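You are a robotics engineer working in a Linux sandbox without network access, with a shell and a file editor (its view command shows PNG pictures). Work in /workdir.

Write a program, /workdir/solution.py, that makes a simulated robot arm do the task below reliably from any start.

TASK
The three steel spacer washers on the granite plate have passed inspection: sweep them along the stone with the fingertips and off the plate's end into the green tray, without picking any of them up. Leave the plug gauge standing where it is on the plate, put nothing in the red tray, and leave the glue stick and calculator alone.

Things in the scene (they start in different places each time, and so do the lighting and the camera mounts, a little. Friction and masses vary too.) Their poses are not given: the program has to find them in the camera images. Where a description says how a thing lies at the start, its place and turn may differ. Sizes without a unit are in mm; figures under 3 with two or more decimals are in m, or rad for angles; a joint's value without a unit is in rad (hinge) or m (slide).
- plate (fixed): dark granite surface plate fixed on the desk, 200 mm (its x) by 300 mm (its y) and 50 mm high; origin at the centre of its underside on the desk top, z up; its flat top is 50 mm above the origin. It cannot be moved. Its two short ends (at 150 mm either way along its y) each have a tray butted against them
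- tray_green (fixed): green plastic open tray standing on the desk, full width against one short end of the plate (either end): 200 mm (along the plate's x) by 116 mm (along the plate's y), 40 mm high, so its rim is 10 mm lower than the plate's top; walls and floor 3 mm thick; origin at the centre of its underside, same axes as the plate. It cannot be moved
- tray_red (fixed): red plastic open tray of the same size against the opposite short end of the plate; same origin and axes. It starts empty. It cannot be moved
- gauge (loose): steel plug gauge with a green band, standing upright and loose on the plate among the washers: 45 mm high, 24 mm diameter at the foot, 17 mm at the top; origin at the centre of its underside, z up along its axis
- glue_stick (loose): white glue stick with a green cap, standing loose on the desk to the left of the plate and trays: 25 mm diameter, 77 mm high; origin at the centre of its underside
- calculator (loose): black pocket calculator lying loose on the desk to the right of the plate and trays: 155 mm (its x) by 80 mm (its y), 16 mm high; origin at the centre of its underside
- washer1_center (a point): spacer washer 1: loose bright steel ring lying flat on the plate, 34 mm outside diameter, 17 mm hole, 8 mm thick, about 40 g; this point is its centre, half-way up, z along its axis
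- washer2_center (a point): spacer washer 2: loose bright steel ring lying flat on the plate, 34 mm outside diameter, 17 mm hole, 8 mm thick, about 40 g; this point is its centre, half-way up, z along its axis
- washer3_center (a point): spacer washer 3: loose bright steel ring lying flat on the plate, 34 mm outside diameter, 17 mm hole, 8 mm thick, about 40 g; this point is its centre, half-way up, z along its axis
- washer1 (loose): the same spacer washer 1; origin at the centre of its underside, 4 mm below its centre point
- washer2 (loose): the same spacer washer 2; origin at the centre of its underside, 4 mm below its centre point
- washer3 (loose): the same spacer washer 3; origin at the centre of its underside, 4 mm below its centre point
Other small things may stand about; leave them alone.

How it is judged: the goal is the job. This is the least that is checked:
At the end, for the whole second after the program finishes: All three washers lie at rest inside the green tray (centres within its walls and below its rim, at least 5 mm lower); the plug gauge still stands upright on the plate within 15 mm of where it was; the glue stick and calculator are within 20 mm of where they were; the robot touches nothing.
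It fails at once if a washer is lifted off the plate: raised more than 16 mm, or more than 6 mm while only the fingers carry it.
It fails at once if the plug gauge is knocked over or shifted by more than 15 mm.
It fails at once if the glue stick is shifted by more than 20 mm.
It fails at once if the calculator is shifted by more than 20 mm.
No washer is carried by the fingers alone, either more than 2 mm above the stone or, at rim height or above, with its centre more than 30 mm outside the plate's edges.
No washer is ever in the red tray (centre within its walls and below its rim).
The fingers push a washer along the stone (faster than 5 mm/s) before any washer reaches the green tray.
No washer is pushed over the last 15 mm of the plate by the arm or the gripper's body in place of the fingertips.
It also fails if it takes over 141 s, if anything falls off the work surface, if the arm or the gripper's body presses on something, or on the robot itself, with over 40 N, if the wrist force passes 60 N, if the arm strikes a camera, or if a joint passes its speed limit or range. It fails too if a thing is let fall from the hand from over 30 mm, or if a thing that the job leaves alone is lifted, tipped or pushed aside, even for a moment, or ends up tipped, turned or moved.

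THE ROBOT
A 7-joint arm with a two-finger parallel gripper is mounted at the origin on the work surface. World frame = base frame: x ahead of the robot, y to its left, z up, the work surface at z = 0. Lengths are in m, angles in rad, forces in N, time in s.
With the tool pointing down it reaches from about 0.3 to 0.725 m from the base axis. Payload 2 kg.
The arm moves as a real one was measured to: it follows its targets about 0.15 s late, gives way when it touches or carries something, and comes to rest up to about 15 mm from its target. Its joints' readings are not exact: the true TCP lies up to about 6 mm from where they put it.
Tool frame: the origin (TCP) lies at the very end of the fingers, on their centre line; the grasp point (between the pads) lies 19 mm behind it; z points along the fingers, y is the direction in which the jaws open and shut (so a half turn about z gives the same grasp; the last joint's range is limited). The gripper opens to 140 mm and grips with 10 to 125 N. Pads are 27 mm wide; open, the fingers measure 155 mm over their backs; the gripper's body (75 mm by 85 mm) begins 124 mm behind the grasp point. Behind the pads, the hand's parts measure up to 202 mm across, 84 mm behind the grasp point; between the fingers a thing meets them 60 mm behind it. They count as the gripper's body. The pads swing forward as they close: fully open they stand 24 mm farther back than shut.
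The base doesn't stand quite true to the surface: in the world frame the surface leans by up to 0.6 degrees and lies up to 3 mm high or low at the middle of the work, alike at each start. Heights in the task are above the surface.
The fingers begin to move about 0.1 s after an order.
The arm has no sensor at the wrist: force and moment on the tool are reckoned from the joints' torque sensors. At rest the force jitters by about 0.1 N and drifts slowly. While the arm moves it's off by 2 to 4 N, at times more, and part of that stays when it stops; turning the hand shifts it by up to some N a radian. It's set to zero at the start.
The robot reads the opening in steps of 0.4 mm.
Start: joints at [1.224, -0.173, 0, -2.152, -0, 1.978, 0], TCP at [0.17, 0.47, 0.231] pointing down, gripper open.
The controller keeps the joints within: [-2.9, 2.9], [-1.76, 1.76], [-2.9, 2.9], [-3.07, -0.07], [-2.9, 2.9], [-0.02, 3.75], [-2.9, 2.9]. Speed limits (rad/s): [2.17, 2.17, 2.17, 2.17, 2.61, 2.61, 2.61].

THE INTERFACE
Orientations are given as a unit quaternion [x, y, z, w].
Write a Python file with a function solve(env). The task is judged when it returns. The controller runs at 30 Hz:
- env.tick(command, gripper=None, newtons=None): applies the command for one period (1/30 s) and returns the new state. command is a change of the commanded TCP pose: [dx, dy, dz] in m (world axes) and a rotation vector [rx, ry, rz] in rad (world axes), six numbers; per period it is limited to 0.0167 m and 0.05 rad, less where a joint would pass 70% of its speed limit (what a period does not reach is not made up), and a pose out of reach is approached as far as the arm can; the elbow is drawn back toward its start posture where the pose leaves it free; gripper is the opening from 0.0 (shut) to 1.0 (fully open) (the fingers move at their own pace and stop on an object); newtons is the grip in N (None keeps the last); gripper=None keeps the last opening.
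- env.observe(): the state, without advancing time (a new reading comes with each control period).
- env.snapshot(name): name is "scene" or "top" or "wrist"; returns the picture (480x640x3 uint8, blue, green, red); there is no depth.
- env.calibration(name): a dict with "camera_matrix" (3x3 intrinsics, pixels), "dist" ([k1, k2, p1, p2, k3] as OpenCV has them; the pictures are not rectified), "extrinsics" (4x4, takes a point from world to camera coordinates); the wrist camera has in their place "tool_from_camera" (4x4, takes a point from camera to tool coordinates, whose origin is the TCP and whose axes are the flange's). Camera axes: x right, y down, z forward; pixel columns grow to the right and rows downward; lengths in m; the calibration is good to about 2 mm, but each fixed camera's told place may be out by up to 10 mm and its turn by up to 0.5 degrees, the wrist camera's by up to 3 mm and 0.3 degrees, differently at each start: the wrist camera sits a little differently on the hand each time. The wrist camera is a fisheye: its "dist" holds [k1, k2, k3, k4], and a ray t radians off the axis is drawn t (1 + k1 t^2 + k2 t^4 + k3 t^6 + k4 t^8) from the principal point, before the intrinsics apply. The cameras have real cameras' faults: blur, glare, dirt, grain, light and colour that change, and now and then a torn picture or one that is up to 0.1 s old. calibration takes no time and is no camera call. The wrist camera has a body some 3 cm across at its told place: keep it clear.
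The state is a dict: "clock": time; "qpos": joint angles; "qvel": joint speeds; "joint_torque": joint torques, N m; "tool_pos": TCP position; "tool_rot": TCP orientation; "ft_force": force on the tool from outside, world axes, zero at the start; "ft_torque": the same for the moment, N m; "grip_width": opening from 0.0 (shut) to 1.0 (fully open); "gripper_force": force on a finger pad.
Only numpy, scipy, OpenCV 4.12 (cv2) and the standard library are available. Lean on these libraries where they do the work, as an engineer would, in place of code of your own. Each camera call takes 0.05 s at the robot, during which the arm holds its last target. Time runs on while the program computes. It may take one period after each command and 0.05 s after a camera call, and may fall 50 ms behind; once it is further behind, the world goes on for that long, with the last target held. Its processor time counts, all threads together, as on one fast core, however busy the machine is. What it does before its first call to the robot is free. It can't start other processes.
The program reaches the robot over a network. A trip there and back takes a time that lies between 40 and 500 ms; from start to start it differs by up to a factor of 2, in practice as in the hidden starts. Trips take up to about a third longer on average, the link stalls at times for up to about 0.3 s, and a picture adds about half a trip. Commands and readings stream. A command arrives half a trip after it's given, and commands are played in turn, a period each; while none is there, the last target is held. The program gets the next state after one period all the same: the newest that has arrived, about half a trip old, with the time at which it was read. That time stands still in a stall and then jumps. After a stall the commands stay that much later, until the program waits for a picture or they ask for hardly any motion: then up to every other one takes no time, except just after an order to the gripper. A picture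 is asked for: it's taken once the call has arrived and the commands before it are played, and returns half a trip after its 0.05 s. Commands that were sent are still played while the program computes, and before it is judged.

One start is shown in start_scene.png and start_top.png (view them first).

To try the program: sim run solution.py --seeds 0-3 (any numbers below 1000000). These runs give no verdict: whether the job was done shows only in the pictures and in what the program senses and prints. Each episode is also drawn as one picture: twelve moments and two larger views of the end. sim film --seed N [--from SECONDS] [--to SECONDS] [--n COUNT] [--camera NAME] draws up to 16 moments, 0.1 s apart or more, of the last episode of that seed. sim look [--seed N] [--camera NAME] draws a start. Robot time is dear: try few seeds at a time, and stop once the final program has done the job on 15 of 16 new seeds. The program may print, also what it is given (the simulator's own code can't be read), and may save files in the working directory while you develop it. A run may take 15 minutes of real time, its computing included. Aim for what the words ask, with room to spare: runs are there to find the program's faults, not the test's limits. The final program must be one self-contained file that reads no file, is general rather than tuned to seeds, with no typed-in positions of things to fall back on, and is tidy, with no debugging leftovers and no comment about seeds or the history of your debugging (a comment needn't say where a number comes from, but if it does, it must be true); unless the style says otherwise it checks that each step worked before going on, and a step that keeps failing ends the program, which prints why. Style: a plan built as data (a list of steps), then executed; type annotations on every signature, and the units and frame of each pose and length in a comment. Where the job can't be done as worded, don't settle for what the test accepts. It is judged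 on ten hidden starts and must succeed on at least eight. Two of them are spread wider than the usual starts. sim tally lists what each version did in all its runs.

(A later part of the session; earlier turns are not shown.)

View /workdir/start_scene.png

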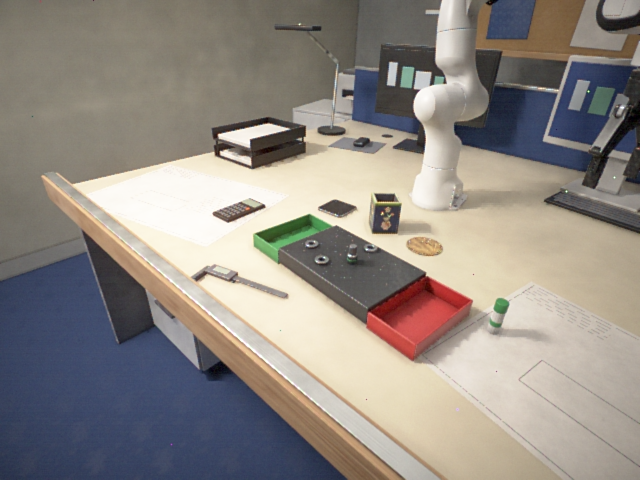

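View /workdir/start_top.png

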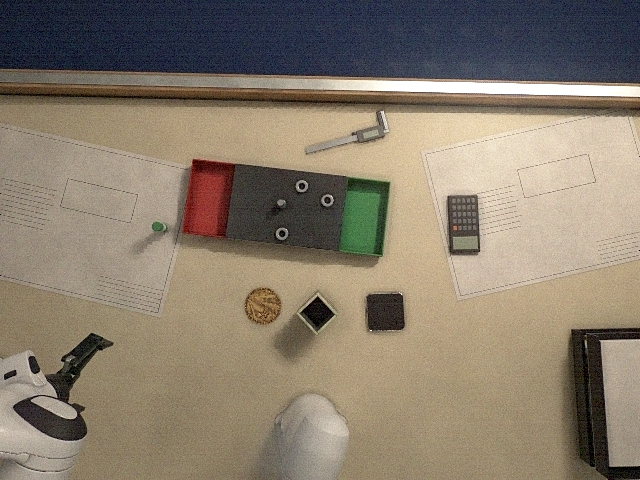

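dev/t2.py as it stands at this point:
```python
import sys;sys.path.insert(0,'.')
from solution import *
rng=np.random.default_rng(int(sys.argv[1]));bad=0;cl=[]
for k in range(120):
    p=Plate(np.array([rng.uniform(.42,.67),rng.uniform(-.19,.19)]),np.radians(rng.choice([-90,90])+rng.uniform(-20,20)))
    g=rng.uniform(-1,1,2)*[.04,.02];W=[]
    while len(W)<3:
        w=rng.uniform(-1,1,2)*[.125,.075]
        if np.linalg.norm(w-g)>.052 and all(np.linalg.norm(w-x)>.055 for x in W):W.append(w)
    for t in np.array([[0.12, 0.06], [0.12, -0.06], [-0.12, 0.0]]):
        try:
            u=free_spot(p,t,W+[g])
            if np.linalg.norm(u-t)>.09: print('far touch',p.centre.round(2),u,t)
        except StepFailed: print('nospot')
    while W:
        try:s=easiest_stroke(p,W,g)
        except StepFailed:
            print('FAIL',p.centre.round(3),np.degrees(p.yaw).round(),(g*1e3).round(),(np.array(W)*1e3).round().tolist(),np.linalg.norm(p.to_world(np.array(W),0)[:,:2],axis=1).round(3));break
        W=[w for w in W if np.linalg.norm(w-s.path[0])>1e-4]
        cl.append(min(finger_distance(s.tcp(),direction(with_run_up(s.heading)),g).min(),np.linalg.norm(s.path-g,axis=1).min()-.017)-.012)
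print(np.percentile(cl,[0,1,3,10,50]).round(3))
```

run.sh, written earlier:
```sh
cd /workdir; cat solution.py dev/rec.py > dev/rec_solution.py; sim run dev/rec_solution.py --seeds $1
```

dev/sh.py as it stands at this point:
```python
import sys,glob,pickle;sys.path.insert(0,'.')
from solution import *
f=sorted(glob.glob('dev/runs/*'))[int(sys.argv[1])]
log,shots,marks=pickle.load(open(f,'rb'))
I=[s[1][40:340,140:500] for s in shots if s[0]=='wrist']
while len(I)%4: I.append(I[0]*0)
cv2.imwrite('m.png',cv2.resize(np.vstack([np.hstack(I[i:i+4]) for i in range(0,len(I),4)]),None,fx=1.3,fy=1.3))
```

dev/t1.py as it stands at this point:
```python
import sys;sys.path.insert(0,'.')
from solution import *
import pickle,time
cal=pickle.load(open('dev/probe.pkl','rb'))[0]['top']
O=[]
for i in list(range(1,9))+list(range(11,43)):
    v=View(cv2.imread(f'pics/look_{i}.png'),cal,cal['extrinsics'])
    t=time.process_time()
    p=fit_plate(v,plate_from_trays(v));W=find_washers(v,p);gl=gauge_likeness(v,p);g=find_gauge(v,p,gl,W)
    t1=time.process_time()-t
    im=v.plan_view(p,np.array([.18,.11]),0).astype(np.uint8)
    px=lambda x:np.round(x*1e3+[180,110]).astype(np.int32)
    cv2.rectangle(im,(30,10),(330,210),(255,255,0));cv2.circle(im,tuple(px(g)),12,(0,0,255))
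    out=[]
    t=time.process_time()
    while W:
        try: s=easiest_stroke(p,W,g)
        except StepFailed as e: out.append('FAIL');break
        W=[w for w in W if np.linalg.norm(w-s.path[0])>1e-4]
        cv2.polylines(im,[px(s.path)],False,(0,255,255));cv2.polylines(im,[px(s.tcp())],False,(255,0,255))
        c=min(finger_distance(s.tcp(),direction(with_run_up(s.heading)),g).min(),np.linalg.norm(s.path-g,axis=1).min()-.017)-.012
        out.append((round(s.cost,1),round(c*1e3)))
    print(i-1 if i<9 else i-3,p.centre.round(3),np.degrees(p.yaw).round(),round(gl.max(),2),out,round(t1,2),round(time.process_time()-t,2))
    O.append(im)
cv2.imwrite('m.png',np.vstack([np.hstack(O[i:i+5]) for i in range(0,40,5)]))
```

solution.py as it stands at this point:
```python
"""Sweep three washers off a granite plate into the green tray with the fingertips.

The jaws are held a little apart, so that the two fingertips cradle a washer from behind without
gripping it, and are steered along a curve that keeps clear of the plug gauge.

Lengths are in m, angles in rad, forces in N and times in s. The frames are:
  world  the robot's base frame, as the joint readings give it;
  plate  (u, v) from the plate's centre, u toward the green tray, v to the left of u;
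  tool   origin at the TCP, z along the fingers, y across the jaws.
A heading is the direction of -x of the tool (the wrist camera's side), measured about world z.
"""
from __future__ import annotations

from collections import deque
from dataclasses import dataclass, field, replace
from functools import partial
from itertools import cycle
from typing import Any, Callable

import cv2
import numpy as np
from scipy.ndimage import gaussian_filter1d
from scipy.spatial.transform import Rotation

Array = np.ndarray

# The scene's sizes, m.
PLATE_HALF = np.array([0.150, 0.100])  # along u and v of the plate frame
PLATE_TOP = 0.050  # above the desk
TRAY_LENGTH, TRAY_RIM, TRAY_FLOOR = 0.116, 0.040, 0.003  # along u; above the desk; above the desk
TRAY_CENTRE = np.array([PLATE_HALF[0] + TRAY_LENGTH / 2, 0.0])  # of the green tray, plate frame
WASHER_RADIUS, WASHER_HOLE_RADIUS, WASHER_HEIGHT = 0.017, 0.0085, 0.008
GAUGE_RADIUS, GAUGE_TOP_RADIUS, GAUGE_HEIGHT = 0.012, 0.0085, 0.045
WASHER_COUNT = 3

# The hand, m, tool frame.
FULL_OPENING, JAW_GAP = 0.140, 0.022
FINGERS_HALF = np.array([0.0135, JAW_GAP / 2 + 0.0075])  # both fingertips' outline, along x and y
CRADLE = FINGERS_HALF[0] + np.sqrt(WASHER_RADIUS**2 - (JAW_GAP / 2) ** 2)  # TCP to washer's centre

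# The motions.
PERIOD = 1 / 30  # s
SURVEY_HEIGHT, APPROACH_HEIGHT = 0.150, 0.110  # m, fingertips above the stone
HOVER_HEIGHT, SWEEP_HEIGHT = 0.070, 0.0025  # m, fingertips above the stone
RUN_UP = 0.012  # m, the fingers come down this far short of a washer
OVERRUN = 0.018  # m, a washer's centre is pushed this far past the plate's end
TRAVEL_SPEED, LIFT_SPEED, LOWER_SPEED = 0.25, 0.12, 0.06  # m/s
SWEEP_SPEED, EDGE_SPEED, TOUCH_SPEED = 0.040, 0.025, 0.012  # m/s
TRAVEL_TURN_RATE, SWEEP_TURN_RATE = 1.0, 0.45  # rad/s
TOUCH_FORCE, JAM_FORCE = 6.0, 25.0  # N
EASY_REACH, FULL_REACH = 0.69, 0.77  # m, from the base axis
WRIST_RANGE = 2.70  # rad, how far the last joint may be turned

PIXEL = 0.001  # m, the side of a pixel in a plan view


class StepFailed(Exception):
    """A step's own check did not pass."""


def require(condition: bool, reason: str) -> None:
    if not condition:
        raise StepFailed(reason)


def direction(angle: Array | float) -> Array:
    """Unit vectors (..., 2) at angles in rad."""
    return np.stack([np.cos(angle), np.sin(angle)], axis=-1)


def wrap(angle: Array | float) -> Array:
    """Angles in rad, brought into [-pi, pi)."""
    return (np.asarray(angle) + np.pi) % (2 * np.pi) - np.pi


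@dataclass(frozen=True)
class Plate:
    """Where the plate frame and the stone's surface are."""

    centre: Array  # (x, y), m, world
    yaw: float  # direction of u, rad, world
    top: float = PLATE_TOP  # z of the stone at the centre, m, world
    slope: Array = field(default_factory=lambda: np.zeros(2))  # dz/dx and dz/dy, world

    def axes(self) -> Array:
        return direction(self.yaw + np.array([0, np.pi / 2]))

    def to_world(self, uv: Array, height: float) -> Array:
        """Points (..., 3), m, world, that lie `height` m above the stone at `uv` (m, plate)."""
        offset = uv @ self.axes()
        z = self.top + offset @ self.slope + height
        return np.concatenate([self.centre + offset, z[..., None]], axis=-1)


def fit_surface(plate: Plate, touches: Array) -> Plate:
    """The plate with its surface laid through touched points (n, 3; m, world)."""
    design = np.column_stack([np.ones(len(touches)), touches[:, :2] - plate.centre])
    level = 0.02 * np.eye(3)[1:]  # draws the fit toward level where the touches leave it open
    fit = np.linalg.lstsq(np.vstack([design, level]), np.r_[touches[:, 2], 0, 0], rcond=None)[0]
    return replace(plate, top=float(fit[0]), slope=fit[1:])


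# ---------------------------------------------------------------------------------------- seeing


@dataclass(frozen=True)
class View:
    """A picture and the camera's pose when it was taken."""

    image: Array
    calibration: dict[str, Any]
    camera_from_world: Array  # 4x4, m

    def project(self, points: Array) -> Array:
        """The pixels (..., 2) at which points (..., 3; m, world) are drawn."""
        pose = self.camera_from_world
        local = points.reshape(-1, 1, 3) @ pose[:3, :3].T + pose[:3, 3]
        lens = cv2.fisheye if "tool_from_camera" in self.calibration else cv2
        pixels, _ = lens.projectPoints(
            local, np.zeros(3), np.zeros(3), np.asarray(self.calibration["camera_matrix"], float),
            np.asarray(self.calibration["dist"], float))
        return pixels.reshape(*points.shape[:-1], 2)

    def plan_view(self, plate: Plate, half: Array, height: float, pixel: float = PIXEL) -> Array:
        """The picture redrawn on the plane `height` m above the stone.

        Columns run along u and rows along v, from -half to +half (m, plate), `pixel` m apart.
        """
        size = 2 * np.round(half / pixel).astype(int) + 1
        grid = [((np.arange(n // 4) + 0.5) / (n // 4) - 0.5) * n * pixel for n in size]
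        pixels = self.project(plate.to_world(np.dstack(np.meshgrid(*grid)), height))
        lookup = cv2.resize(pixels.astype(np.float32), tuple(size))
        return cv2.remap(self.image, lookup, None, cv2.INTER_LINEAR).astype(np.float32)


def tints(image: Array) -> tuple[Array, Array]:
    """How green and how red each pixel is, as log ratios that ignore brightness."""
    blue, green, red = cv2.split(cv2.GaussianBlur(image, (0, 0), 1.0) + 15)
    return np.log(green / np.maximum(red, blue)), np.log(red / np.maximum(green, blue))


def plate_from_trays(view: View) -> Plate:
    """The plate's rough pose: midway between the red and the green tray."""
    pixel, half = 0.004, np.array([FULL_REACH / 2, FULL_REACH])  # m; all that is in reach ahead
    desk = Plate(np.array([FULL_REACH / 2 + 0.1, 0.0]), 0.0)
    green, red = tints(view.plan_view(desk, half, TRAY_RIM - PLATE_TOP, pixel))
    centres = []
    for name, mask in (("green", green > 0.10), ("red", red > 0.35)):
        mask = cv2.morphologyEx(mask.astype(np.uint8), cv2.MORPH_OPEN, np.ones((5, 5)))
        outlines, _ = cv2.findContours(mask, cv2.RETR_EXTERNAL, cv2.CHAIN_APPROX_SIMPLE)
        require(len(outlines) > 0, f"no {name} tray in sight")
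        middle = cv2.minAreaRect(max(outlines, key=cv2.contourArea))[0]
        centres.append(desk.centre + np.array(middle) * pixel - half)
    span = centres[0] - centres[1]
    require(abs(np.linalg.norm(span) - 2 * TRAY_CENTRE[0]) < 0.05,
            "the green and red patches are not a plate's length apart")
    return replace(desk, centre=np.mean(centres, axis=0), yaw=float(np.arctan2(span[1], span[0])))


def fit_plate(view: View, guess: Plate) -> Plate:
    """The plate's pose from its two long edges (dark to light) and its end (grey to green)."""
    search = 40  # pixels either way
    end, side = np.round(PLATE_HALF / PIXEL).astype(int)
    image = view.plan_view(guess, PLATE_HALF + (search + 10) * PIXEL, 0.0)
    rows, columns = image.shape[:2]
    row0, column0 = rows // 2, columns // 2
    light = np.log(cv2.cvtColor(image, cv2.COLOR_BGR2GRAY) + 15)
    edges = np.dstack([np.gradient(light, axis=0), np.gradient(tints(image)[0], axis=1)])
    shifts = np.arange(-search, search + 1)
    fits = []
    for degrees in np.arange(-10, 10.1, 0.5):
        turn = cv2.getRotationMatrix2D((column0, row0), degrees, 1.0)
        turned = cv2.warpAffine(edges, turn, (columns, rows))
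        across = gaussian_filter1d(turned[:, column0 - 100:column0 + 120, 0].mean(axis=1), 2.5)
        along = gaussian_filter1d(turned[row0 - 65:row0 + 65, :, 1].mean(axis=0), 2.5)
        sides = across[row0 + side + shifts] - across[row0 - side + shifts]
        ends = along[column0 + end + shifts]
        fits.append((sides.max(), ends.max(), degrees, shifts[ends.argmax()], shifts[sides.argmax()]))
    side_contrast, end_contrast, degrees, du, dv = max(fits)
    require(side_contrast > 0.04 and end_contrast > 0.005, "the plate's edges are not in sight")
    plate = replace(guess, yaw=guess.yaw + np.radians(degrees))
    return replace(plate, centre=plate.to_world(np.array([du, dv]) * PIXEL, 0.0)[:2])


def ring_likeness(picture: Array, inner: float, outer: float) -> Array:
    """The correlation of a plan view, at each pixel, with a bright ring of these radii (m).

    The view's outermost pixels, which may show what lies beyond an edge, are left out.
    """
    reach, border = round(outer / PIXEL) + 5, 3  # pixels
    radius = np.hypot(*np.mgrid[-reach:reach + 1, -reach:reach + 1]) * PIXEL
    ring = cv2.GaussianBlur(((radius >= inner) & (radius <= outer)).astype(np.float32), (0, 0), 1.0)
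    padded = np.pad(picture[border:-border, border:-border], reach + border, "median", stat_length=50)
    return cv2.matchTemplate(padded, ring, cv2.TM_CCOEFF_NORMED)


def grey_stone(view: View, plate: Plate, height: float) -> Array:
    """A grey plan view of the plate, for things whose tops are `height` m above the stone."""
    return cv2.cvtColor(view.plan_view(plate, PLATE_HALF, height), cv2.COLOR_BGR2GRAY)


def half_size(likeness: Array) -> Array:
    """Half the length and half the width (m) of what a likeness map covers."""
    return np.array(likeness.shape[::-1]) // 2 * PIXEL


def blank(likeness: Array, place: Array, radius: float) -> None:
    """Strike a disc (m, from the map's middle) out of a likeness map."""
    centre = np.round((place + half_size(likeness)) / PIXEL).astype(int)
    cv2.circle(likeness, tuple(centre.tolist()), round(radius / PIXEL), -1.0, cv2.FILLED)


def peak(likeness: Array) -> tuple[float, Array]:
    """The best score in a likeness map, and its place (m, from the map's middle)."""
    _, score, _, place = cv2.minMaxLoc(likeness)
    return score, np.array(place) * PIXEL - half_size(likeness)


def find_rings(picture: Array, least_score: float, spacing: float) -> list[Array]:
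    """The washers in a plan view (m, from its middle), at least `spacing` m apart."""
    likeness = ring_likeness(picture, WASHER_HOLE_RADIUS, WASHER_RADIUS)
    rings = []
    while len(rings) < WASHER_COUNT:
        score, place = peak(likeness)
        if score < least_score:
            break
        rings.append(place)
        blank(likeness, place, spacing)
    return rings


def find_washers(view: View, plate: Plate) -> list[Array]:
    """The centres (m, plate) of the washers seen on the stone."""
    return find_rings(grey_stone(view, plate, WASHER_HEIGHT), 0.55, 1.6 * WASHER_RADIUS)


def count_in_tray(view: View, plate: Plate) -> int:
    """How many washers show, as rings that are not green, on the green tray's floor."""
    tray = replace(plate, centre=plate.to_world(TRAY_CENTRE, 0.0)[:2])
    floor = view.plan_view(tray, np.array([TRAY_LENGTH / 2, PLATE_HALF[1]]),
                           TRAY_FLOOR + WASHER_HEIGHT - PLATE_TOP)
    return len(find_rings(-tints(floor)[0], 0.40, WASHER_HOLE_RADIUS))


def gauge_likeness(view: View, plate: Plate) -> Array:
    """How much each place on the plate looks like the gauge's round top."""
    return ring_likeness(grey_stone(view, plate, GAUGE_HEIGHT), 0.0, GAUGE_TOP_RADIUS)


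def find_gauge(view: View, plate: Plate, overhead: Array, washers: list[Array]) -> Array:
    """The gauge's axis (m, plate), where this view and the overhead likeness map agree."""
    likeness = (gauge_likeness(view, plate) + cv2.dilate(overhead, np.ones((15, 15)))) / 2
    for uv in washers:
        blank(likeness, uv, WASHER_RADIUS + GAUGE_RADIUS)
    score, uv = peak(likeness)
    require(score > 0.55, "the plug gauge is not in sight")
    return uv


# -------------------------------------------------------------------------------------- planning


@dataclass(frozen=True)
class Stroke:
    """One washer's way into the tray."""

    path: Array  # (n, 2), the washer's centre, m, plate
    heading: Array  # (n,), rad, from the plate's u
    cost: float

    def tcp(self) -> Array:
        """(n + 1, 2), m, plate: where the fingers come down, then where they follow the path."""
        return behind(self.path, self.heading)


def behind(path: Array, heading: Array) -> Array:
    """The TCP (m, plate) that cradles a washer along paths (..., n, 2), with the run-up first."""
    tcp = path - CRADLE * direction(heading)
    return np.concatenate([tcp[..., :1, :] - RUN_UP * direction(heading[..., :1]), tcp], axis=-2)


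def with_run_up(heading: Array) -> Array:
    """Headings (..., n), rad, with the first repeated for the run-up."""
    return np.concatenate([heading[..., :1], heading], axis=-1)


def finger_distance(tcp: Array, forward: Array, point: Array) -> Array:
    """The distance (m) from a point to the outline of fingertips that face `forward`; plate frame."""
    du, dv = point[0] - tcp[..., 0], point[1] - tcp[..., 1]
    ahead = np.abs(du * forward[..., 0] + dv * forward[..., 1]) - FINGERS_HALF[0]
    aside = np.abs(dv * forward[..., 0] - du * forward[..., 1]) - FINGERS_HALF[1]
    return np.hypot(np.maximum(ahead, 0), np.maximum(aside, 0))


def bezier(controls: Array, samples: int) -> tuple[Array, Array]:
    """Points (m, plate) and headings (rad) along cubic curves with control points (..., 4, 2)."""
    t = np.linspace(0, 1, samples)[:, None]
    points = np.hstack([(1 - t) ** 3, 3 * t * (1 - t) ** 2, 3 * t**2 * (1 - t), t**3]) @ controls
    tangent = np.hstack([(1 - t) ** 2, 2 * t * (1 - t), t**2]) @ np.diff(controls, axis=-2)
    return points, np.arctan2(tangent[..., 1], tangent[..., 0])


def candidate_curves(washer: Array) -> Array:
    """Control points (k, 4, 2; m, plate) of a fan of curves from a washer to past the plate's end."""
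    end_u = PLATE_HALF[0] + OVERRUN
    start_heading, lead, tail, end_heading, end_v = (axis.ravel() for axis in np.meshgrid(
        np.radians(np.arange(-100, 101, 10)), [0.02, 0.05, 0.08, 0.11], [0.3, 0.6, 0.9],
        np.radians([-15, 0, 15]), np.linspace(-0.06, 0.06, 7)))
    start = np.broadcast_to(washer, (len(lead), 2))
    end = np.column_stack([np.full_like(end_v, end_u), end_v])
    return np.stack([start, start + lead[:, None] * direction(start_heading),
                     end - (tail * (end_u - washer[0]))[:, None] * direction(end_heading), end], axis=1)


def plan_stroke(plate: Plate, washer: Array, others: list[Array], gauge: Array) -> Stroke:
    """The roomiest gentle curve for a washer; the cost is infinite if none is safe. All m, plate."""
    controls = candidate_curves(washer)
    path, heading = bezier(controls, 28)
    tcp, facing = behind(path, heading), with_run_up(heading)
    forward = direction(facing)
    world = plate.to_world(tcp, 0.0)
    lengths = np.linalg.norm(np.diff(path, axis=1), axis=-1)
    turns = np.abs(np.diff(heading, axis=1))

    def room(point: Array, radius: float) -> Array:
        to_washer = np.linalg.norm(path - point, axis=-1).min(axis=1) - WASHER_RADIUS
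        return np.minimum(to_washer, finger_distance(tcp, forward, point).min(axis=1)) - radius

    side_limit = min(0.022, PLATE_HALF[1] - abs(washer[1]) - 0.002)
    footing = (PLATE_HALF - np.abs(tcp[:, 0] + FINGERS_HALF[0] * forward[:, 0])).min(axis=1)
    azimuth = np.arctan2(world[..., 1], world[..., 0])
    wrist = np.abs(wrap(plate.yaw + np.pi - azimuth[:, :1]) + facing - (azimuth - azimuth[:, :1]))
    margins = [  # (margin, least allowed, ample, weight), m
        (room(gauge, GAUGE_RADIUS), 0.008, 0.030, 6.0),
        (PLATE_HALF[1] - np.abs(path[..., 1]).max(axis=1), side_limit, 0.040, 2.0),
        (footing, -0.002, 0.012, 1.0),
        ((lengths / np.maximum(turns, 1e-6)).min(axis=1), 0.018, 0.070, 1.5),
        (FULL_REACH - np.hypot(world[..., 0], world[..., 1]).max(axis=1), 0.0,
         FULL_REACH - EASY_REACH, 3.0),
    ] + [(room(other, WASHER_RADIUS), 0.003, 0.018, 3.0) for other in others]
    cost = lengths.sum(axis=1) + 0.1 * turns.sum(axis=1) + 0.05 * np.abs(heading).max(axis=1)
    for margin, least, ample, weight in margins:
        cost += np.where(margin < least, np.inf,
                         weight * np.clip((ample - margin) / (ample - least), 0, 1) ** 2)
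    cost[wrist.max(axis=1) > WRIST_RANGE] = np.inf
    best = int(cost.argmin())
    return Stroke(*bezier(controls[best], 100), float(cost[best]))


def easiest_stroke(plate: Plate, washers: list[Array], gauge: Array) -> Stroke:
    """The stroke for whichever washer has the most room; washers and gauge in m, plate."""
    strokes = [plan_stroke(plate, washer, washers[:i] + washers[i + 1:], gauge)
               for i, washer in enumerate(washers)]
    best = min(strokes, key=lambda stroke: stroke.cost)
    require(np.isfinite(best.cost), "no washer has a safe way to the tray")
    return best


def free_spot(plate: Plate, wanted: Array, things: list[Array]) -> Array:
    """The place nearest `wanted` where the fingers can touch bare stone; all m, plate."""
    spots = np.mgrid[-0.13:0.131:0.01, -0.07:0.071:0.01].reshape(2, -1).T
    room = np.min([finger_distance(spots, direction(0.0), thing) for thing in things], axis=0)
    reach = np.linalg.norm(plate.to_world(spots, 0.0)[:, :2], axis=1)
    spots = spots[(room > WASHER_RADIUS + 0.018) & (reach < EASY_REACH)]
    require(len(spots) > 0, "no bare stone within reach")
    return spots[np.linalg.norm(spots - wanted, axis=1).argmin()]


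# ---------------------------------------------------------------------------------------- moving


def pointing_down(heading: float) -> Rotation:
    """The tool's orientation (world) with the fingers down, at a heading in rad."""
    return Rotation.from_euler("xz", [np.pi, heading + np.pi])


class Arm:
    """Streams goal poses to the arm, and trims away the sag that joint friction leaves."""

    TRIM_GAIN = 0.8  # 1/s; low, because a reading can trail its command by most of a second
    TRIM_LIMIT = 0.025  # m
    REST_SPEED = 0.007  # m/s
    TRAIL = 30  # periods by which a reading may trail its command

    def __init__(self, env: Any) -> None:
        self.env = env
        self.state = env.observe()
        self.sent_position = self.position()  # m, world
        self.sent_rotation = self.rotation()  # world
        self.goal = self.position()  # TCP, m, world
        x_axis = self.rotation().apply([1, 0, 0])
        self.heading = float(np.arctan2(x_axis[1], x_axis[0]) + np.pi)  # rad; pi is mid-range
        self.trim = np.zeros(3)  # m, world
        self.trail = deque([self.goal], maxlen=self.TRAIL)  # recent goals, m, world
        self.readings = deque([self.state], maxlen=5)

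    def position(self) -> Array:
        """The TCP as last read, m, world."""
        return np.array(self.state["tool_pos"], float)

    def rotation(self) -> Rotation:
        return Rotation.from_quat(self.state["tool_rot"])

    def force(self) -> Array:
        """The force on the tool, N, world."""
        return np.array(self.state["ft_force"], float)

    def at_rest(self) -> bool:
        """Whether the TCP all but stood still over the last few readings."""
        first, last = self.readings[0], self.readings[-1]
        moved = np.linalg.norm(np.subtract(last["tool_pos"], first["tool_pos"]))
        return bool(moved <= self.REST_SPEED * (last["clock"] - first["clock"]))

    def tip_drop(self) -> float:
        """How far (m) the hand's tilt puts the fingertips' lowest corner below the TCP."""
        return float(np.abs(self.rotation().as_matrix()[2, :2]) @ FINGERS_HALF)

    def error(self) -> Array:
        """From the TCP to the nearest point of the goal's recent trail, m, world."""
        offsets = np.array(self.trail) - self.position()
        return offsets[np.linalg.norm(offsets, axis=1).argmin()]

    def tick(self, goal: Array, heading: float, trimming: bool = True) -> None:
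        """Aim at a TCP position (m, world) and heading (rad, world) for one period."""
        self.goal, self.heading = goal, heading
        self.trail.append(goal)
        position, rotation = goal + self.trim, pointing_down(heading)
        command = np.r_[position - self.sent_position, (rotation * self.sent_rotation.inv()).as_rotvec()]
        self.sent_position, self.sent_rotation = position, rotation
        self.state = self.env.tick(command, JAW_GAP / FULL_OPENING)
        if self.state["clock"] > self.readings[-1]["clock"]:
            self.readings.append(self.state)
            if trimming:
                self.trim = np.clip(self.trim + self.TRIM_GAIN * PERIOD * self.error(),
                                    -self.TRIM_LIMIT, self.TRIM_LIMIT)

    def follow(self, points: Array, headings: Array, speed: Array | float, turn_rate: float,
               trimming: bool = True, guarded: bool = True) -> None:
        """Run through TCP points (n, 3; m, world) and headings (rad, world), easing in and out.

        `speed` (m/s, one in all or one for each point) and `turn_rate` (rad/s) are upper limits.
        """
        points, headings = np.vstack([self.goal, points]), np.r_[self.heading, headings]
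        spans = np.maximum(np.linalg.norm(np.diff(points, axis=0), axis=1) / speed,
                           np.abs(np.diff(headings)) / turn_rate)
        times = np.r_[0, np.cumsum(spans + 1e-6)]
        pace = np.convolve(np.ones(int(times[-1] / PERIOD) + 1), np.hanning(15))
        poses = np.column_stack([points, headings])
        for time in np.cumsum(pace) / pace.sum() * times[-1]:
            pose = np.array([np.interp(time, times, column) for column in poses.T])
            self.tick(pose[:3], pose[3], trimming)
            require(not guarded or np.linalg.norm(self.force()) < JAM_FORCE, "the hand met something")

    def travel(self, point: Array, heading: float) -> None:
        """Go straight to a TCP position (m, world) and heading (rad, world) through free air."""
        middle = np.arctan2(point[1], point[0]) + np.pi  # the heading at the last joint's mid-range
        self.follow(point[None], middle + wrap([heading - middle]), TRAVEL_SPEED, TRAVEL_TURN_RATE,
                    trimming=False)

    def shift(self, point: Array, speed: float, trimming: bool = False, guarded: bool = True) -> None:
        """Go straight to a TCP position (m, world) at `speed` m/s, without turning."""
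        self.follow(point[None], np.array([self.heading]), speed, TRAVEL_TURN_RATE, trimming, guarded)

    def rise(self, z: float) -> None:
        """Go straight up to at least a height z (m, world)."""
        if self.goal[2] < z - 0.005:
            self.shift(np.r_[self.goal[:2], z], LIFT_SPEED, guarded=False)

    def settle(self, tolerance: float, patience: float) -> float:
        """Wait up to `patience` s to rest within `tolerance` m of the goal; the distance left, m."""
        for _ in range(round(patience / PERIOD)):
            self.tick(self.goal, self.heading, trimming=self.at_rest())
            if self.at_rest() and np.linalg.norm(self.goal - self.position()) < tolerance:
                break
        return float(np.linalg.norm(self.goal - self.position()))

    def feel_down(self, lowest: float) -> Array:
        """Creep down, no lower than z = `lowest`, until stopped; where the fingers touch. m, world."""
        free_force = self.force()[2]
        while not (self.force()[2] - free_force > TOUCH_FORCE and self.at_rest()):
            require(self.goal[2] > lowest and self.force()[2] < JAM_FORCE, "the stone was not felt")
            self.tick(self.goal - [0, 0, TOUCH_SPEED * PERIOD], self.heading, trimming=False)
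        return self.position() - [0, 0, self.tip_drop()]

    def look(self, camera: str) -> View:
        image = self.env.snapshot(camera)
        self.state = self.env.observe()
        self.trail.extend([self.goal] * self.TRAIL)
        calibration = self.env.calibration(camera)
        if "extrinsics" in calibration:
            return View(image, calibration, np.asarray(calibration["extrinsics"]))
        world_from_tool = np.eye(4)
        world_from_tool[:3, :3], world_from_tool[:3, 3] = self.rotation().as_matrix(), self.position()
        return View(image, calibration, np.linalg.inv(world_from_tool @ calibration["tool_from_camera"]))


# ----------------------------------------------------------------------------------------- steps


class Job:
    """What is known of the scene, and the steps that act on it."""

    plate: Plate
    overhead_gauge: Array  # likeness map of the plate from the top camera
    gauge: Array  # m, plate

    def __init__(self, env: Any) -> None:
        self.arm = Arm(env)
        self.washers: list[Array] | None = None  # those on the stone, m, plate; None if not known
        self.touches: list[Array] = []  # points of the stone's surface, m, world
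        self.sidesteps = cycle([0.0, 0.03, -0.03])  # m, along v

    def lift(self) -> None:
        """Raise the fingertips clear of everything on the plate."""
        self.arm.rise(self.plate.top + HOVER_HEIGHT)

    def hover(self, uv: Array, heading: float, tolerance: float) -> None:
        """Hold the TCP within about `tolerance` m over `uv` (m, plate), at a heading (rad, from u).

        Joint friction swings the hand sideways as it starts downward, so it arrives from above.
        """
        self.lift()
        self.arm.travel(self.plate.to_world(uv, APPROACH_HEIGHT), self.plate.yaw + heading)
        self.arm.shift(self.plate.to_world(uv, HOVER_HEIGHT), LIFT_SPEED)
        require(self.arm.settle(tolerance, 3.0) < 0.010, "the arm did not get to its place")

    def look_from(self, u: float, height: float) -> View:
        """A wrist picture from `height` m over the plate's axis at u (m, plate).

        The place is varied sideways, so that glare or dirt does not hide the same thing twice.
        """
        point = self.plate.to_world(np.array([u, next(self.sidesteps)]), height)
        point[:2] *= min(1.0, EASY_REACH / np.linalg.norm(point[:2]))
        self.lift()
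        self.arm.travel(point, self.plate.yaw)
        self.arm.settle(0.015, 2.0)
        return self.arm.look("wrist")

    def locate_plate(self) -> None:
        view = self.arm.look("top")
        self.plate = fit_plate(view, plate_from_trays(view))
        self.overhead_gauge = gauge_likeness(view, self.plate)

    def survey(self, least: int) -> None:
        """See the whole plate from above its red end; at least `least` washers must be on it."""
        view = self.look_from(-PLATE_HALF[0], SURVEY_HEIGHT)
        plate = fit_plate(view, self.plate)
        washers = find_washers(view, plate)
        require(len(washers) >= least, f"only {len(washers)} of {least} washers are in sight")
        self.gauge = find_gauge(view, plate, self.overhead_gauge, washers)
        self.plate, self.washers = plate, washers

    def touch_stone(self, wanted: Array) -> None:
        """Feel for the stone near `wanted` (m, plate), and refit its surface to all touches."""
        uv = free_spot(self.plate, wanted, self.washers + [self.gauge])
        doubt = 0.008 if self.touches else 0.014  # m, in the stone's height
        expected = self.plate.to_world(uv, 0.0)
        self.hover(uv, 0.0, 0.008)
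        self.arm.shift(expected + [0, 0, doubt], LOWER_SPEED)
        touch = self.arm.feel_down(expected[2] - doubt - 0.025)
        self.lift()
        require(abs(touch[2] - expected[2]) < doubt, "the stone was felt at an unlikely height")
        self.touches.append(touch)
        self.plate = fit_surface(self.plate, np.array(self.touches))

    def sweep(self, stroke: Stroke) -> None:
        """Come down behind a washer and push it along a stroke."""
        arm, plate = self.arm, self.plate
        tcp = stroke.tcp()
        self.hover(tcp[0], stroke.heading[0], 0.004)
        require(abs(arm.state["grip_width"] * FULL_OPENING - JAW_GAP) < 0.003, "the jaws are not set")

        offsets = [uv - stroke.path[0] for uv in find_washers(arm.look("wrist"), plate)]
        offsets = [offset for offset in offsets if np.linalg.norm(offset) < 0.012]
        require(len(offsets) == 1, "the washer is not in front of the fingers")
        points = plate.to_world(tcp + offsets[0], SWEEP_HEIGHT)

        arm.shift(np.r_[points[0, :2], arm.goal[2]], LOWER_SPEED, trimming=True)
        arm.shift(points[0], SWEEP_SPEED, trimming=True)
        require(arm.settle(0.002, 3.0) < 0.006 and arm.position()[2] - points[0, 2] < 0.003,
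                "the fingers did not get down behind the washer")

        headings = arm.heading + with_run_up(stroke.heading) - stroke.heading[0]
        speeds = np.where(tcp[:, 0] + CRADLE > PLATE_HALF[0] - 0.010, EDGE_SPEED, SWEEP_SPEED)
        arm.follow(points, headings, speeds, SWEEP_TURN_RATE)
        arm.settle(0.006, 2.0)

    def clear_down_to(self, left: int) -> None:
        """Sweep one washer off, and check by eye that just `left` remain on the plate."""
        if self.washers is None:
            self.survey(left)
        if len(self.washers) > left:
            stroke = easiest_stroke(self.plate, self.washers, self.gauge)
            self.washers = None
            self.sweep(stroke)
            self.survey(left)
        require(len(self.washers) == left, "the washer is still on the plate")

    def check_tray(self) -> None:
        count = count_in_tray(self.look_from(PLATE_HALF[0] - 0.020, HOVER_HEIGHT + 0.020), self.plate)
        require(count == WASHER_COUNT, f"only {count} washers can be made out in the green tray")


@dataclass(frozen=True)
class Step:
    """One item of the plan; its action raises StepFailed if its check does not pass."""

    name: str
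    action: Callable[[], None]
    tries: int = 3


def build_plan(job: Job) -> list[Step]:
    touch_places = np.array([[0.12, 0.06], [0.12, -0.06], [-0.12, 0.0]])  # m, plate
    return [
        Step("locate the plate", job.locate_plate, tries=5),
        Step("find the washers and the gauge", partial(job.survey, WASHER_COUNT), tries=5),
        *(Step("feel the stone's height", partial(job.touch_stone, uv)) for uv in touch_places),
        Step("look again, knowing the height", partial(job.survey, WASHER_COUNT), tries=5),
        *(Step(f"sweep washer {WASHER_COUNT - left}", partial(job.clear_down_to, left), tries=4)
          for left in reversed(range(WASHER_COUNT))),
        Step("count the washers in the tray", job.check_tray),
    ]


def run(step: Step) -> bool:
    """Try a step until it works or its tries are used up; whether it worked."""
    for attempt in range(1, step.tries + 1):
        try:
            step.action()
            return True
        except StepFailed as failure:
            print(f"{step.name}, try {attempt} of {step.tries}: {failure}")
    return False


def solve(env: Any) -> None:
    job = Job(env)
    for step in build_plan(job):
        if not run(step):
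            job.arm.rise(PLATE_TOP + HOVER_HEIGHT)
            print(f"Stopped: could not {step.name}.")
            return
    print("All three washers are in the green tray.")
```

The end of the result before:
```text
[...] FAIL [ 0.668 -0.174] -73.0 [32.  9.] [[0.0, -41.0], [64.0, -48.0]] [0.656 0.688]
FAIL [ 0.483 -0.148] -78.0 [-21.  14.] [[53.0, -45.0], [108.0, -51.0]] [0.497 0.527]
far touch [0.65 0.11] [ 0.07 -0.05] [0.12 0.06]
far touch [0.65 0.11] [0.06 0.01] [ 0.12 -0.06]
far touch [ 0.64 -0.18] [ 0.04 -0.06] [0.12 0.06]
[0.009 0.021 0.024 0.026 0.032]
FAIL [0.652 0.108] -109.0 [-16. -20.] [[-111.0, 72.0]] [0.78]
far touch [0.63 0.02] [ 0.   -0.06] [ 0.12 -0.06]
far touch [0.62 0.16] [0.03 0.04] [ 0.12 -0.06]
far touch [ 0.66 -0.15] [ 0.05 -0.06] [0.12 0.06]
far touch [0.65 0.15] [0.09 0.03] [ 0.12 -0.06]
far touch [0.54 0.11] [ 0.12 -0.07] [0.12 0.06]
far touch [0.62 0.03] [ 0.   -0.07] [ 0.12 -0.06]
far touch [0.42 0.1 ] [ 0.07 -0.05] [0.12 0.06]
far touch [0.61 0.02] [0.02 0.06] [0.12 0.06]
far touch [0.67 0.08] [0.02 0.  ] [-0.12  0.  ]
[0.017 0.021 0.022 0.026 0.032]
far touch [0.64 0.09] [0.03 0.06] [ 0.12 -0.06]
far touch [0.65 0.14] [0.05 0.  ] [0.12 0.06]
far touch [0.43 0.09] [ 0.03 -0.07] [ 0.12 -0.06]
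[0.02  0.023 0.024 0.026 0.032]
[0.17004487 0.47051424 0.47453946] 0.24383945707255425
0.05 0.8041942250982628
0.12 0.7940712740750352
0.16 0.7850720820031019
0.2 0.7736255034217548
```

```bash
cd /workdir; cat > dev/ed2.py <<'E'
exec(open('dev/ed1.py').read().split("rep('TIME")[0])
rep("    cost: float\n","    half_turned: bool  # the hand faces backward, because the last joint cannot face it forward\n    cost: float\n")
rep('''    wrist = np.abs(wrap(plate.yaw + np.pi - azimuth[:, :1]) + facing - (azimuth - azimuth[:, :1]))
''','''    wrist = np.abs(wrap(plate.yaw + np.pi - azimuth[:, :1]) + facing - (azimuth - azimuth[:, :1]))
    half_turned = wrist.max(axis=1) > WRIST_RANGE
''')
rep('''    cost[wrist.max(axis=1) > WRIST_RANGE] = np.inf
''','''    cost += np.where(half_turned, np.where(np.pi - wrist.min(axis=1) > WRIST_RANGE, np.inf, 1.0), 0.0)
''')
rep("100), float(cost","100), bool(half_turned[best]), float(cost")
rep("(reach < EASY_REACH)]","(reach < EASY_REACH + 0.03)]")
between("    def sweep(","        arm.shift(points[0], SWEEP","""    def line_up(self, stroke: Stroke) -> Array:
        \"\"\"Hover behind a stroke's washer; how far (m, plate) a close look puts it from the plan.\"\"\"
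        start, washer = stroke.tcp()[0], stroke.path[0]
        if stroke.half_turned:  # the hand would hide the washer, so look before turning
            self.hover(washer - [CRADLE + RUN_UP, 0.0], 0.0, 0.008)
        else:
            self.hover(start, stroke.heading[0], 0.004)
        offsets = [uv - washer for uv in find_washers(self.arm.look("wrist"), self.plate)]
        offsets = [offset for offset in offsets if np.linalg.norm(offset) < 0.012]
        require(len(offsets) == 1, "the washer is not in front of the fingers")
        if stroke.half_turned:
            self.hover(start + offsets[0], stroke.heading[0] + np.pi, 0.004)
        return offsets[0]

    def sweep(self, stroke: Stroke) -> None:
        \"\"\"Come down behind a washer and push it along a stroke.\"\"\"
        arm, tcp = self.arm, stroke.tcp()
        points = self.plate.to_world(tcp + self.line_up(stroke), SWEEP_HEIGHT)
        require(abs(arm.state["grip_width"] * FULL_OPENING - JAW_GAP) < 0.003, "the jaws are not set")

        arm.shift(np.r_[points[0, :2], arm.goal[2]], LOWER_SPEED, trimming=True)
""")
open('solution.py','w').write(s)
E
python3 dev/ed2.py; for i in 1 2 3; do OMP_NUM_THREADS=1 python3 dev/t2.py $i > dev/o$i & done; wait; grep -v far dev/o[123]
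sed -i 's/out.append((round(s.cost,1),round(c\*1e3)))/out.append((round(s.cost,1),round(c*1e3),"H"*s.half_turned))/' dev/t1.py; python3 dev/t1.py | grep -E "H|FAIL|^(0|13|15|19|22|38|39) "
cat > dev/sum.py <<'E'
import sys,glob,pickle;sys.path.insert(0,'.')
from solution import *
import solution as S
np.set_printoptions(precision=1,suppress=True,linewidth=200)
O=[]
for f in sorted(glob.glob('dev/runs/*'))[-int(sys.argv[1]):]:
    log,shots,marks=pickle.load(open(f,'rb'))
    print(f,'end',log[-1][3]['clock'],'q7max %.2f'%max(abs(l[3]['qpos'][6]) for l in log))
    if not marks: continue
    print('  touches',(np.array(marks[0][8])*1e3).round(1).tolist())
    for i,j,path,hd,cost,pl,g,W,T in marks:
        p=Plate(**pl);L=log[i:j]
        P=np.array([l[3]['tool_pos'] for l in L]);G=np.array([l[0] for l in L])
        Rm=Rotation.from_quat([l[3]['tool_rot'] for l in L]).as_matrix()
        uv=(P[:,:2]-p.centre)@p.axes().T;h=P[:,2]-p.to_world(uv,0)[:,2]
        guv=(G[:,:2]-p.centre)@p.axes().T;gh=G[:,2]-p.to_world(guv,0)[:,2]
        low=np.where(gh<.0026)[0]
        if not len(low): print('  aborted');continue
        off=guv[low[0]]-behind(path,hd)[0]
        fw=-Rm[:,:2,0]@p.axes().T
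        m=h<.047
        clr=finger_distance(uv[m],fw[m],g+off).min()-.012
        dn=np.where(h<.009)[0]
        wclr=finger_distance(uv[dn[0]],fw[dn[0]],path[0]+off)-.017
        mv=low[np.linalg.norm(uv[low]-guv[low[0]],axis=1)>.008];mv=mv[h[mv]<.012]
        xt=np.linalg.norm(uv[mv][:,None]-guv[low][None],axis=2).min(1).max()
        F=np.array([l[3]['ft_force'] for l in L])
        print('  t%.0f-%.0f cost %.1f h0 %.0f off'%(L[0][3]['clock'],L[-1][3]['clock'],cost,np.degrees(hd[0])),off*1e3,'gauge clr %.0f washer clr %.1f xtrack %.1f z %.1f..%.1f Fz %.1f r %.3f'%(clr*1e3,wclr*1e3,xt*1e3,h[mv].min()*1e3,h[mv].max()*1e3,F[low,2].max(),np.hypot(*P[:,:2].T).max()))
    ws=[];gs=[];gp=[]
    top=View(*shots[0][1:4]);og=gauge_likeness(top,fit_plate(top,plate_from_trays(top)))
    for sh in shots[1:]:
        if sh[0]!='wrist':continue
        v=View(*sh[1:4])
        if sh[4]['tool_pos'][2]>.18:
            try: q=fit_plate(v,p)
            except StepFailed: print('  fit failed');continue
            lk=ring_likeness(grey_stone(v,q,.008),.0085,.017);sc=[];Ws=[]
            for k in range(4):
                a,b=peak(lk);sc.append(round(a,2));blank(lk,b,.027)
                if a>.55:Ws.append(b)
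            lk=(gauge_likeness(v,q)+cv2.dilate(og,np.ones((15,15))))/2
            for w in Ws: blank(lk,w,.029)
            a,b=peak(lk);blank(lk,b,.015)
            ws.append(sc);gs.append((round(a,2),round(peak(lk)[0],2)));gp.append((b*1e3).round().tolist())
    print('  wash',ws);print('  gauge',gs,gp)
    v=View(*shots[-1][1:4]);tray=replace(p,centre=p.to_world(TRAY_CENTRE,0)[:2])
    lk=ring_likeness(-tints(v.plan_view(tray,np.array([.058,.1]),-.039))[0],.0085,.017);sc=[]
    for k in range(4):a,b=peak(lk);sc.append(round(a,2));blank(lk,b,.0085)
    print('  tray',sc)
    O.append(np.hstack([shots[1][1][:300,190:450],shots[-2][1][:300,190:450],shots[-1][1][:300,170:470]]))
if len(O)%2:O.append(O[0]*0)
cv2.imwrite('m.png',np.vstack([np.hstack(O[i:i+2]) for i in range(0,len(O),2)]))
E
```

```text
dev/o1:[0.02  0.022 0.024 0.027 0.032]
dev/o2:FAIL [0.652 0.108] -109.0 [-16. -20.] [[-111.0, 72.0]] [0.78]
dev/o2:[0.017 0.021 0.022 0.026 0.032]
dev/o3:[0.02  0.023 0.024 0.026 0.032]
0 [0.507 0.06 ] -102.0 0.94 [(0.3, 75, ''), (0.2, 30, ''), (0.4, 31, '')] 0.39 1.1
13 [0.595 0.141] -96.0 0.97 [(0.1, 58, ''), (0.5, 36, ''), (0.8, 26, '')] 0.31 0.78
15 [ 0.64  -0.003] 78.0 0.96 [(0.3, 32, ''), (0.5, 30, ''), (1.5, 29, '')] 0.24 0.82
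19 [0.465 0.113] 79.0 0.75 [(1.5, 25, 'H'), (0.8, 23, ''), (0.4, 28, '')] 0.27 0.78
22 [ 0.554 -0.131] 93.0 0.9 [(0.8, 45, ''), (0.3, 30, ''), (0.9, 26, '')] 0.29 0.74
38 [ 0.63  -0.166] 91.0 0.98 [(0.2, 30, ''), (0.3, 31, ''), (0.7, 30, '')] 0.31 1.03
39 [0.512 0.051] 85.0 0.95 [(0.1, 30, ''), (0.2, 30, ''), (0.6, 29, '')] 0.34 0.9
```

```bash
cd /workdir; bash dev/run.sh 19; bash dev/run.sh 13; bash dev/run.sh 15; python3 dev/sum.py 3
```

View /workdir/m.png

```text
seed 19: ran (97.6 s, 0.64 s of it while the program computed)
  peaks (forces smoothed over 0.04 s; joint_speed as a share of its limit): {'wrist_N': 14.02, 'joint_speed': 0.37}
  printed:
    All three washers are in the green tray.
    rec 59087
seed 19 drawn, picture: /workdir/pics/film_3_19.png
1 run
seed 13: ran (89.83 s, 0.42 s of it while the program computed)
  peaks (forces smoothed over 0.04 s; joint_speed as a share of its limit): {'wrist_N': 17.71, 'joint_speed': 0.42}
  printed:
    All three washers are in the green tray.
    rec 54709
seed 13 drawn, picture: /workdir/pics/film_4_13.png
1 run
seed 15: ran (95.48 s, 0.38 s of it while the program computed)
  peaks (forces smoothed over 0.04 s; joint_speed as a share of its limit): {'wrist_N': 12.81, 'joint_speed': 0.51}
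  printed:
    All three washers are in the green tray.
    rec 51858
seed 15 drawn, picture: /workdir/pics/film_5_15.png
1 run
dev/runs/1799218604_59087.pkl end 95.5333 q7max 2.51
  touches [[410.3, 232.1, 50.6], [539.1, 209.2, 49.9], [439.0, -17.9, 50.8]]
  t29-48 cost 1.5 h0 -80 off [2. 0.] gauge clr 33 washer clr 7.1 xtrack 7.5 z 1.5..4.9 Fz 1.3 r 0.588
  t54-67 cost 1.0 h0 20 off [ 4. -2.] gauge clr 32 washer clr 7.0 xtrack 3.2 z 0.9..3.3 Fz 1.3 r 0.499
  t71-88 cost 1.5 h0 -60 off [ 7. -2.] gauge clr 25 washer clr 7.9 xtrack 7.2 z 0.9..5.1 Fz 1.1 r 0.600
  wash [[0.88, 0.85, 0.82, 0.32], [0.88, 0.82, 0.82, 0.32], [0.86, 0.84, 0.34, 0.27], [0.89, 0.34, 0.28, 0.26], [0.31, 0.3, 0.29, 0.27]]
  gauge [(0.83, 0.48), (0.84, 0.48), (0.84, 0.47), (0.83, 0.49), (0.84, 0.47)] [[32.0, 1.0], [31.0, 1.0], [32.0, 0.0], [32.0, 1.0], [32.0, 1.0]]
  tray [0.95, 0.8, 0.76, 0.38]
dev/runs/1799218803_54709.pkl end 87.6 q7max 2.48
  touches [[648.5, 80.4, 49.9], [514.2, 30.9, 50.6], [595.3, 270.5, 49.6]]
  t29-41 cost 0.1 h0 -10 off [-5. -4.] gauge clr 61 washer clr 8.0 xtrack 4.7 z 0.8..2.4 Fz 3.0 r 0.691
  t46-63 cost 0.6 h0 80 off [ 0. -1.] gauge clr 27 washer clr 7.6 xtrack 8.1 z 0.5..4.7 Fz 4.9 r 0.676
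  t68-81 cost 0.8 h0 0 off [-5. -3.] gauge clr 29 washer clr 9.5 xtrack 3.9 z 0.6..3.4 Fz 4.3 r 0.672
  wash [[0.93, 0.88, 0.87, 0.4], [0.91, 0.87, 0.86, 0.44], [0.88, 0.86, 0.36, 0.35], [0.89, 0.44, 0.42, 0.38], [0.41, 0.38, 0.36, 0.33]]
  gauge [(0.93, 0.49), (0.91, 0.47), (0.88, 0.53), (0.91, 0.51), (0.91, 0.47)] [[-16.0, -7.0], [-16.0, -8.0], [-17.0, -8.0], [-17.0, -8.0], [-16.0, -8.0]]
  tray [0.97, 0.85, 0.83, 0.42]
dev/runs/1799219001_51858.pkl end 93.3417 q7max 2.24
  touches [[579.9, 145.5, 50.1], [699.0, 123.5, 49.6], [599.2, -112.3, 50.6]]
  t29-46 cost 0.5 h0 40 off [-1. -3.] gauge clr 28 washer clr 8.3 xtrack 5.0 z 0.6..6.6 Fz 5.8 r 0.648
  t51-67 cost 0.7 h0 0 off [ 3. -1.] gauge clr 29 washer clr 8.6 xtrack 4.0 z 1.2..2.8 Fz 5.7 r 0.648
  t71-87 cost 0.9 h0 10 off [ 0. -3.] gauge clr 30 washer clr 8.6 xtrack 3.6 z 1.0..3.7 Fz 4.8 r 0.698
  wash [[0.86, 0.86, 0.85, 0.42], [0.87, 0.86, 0.82, 0.31], [0.87, 0.83, 0.4, 0.33], [0.83, 0.32, 0.31, 0.26], [0.32, 0.3, 0.26, 0.24]]
  gauge [(0.93, 0.53), (0.93, 0.54), (0.92, 0.48), (0.92, 0.53), (0.93, 0.55)] [[17.0, 1.0], [19.0, 2.0], [18.0, 1.0], [18.0, 2.0], [18.0, 2.0]]
  tray [0.98, 0.96, 0.88, 0.49]
```

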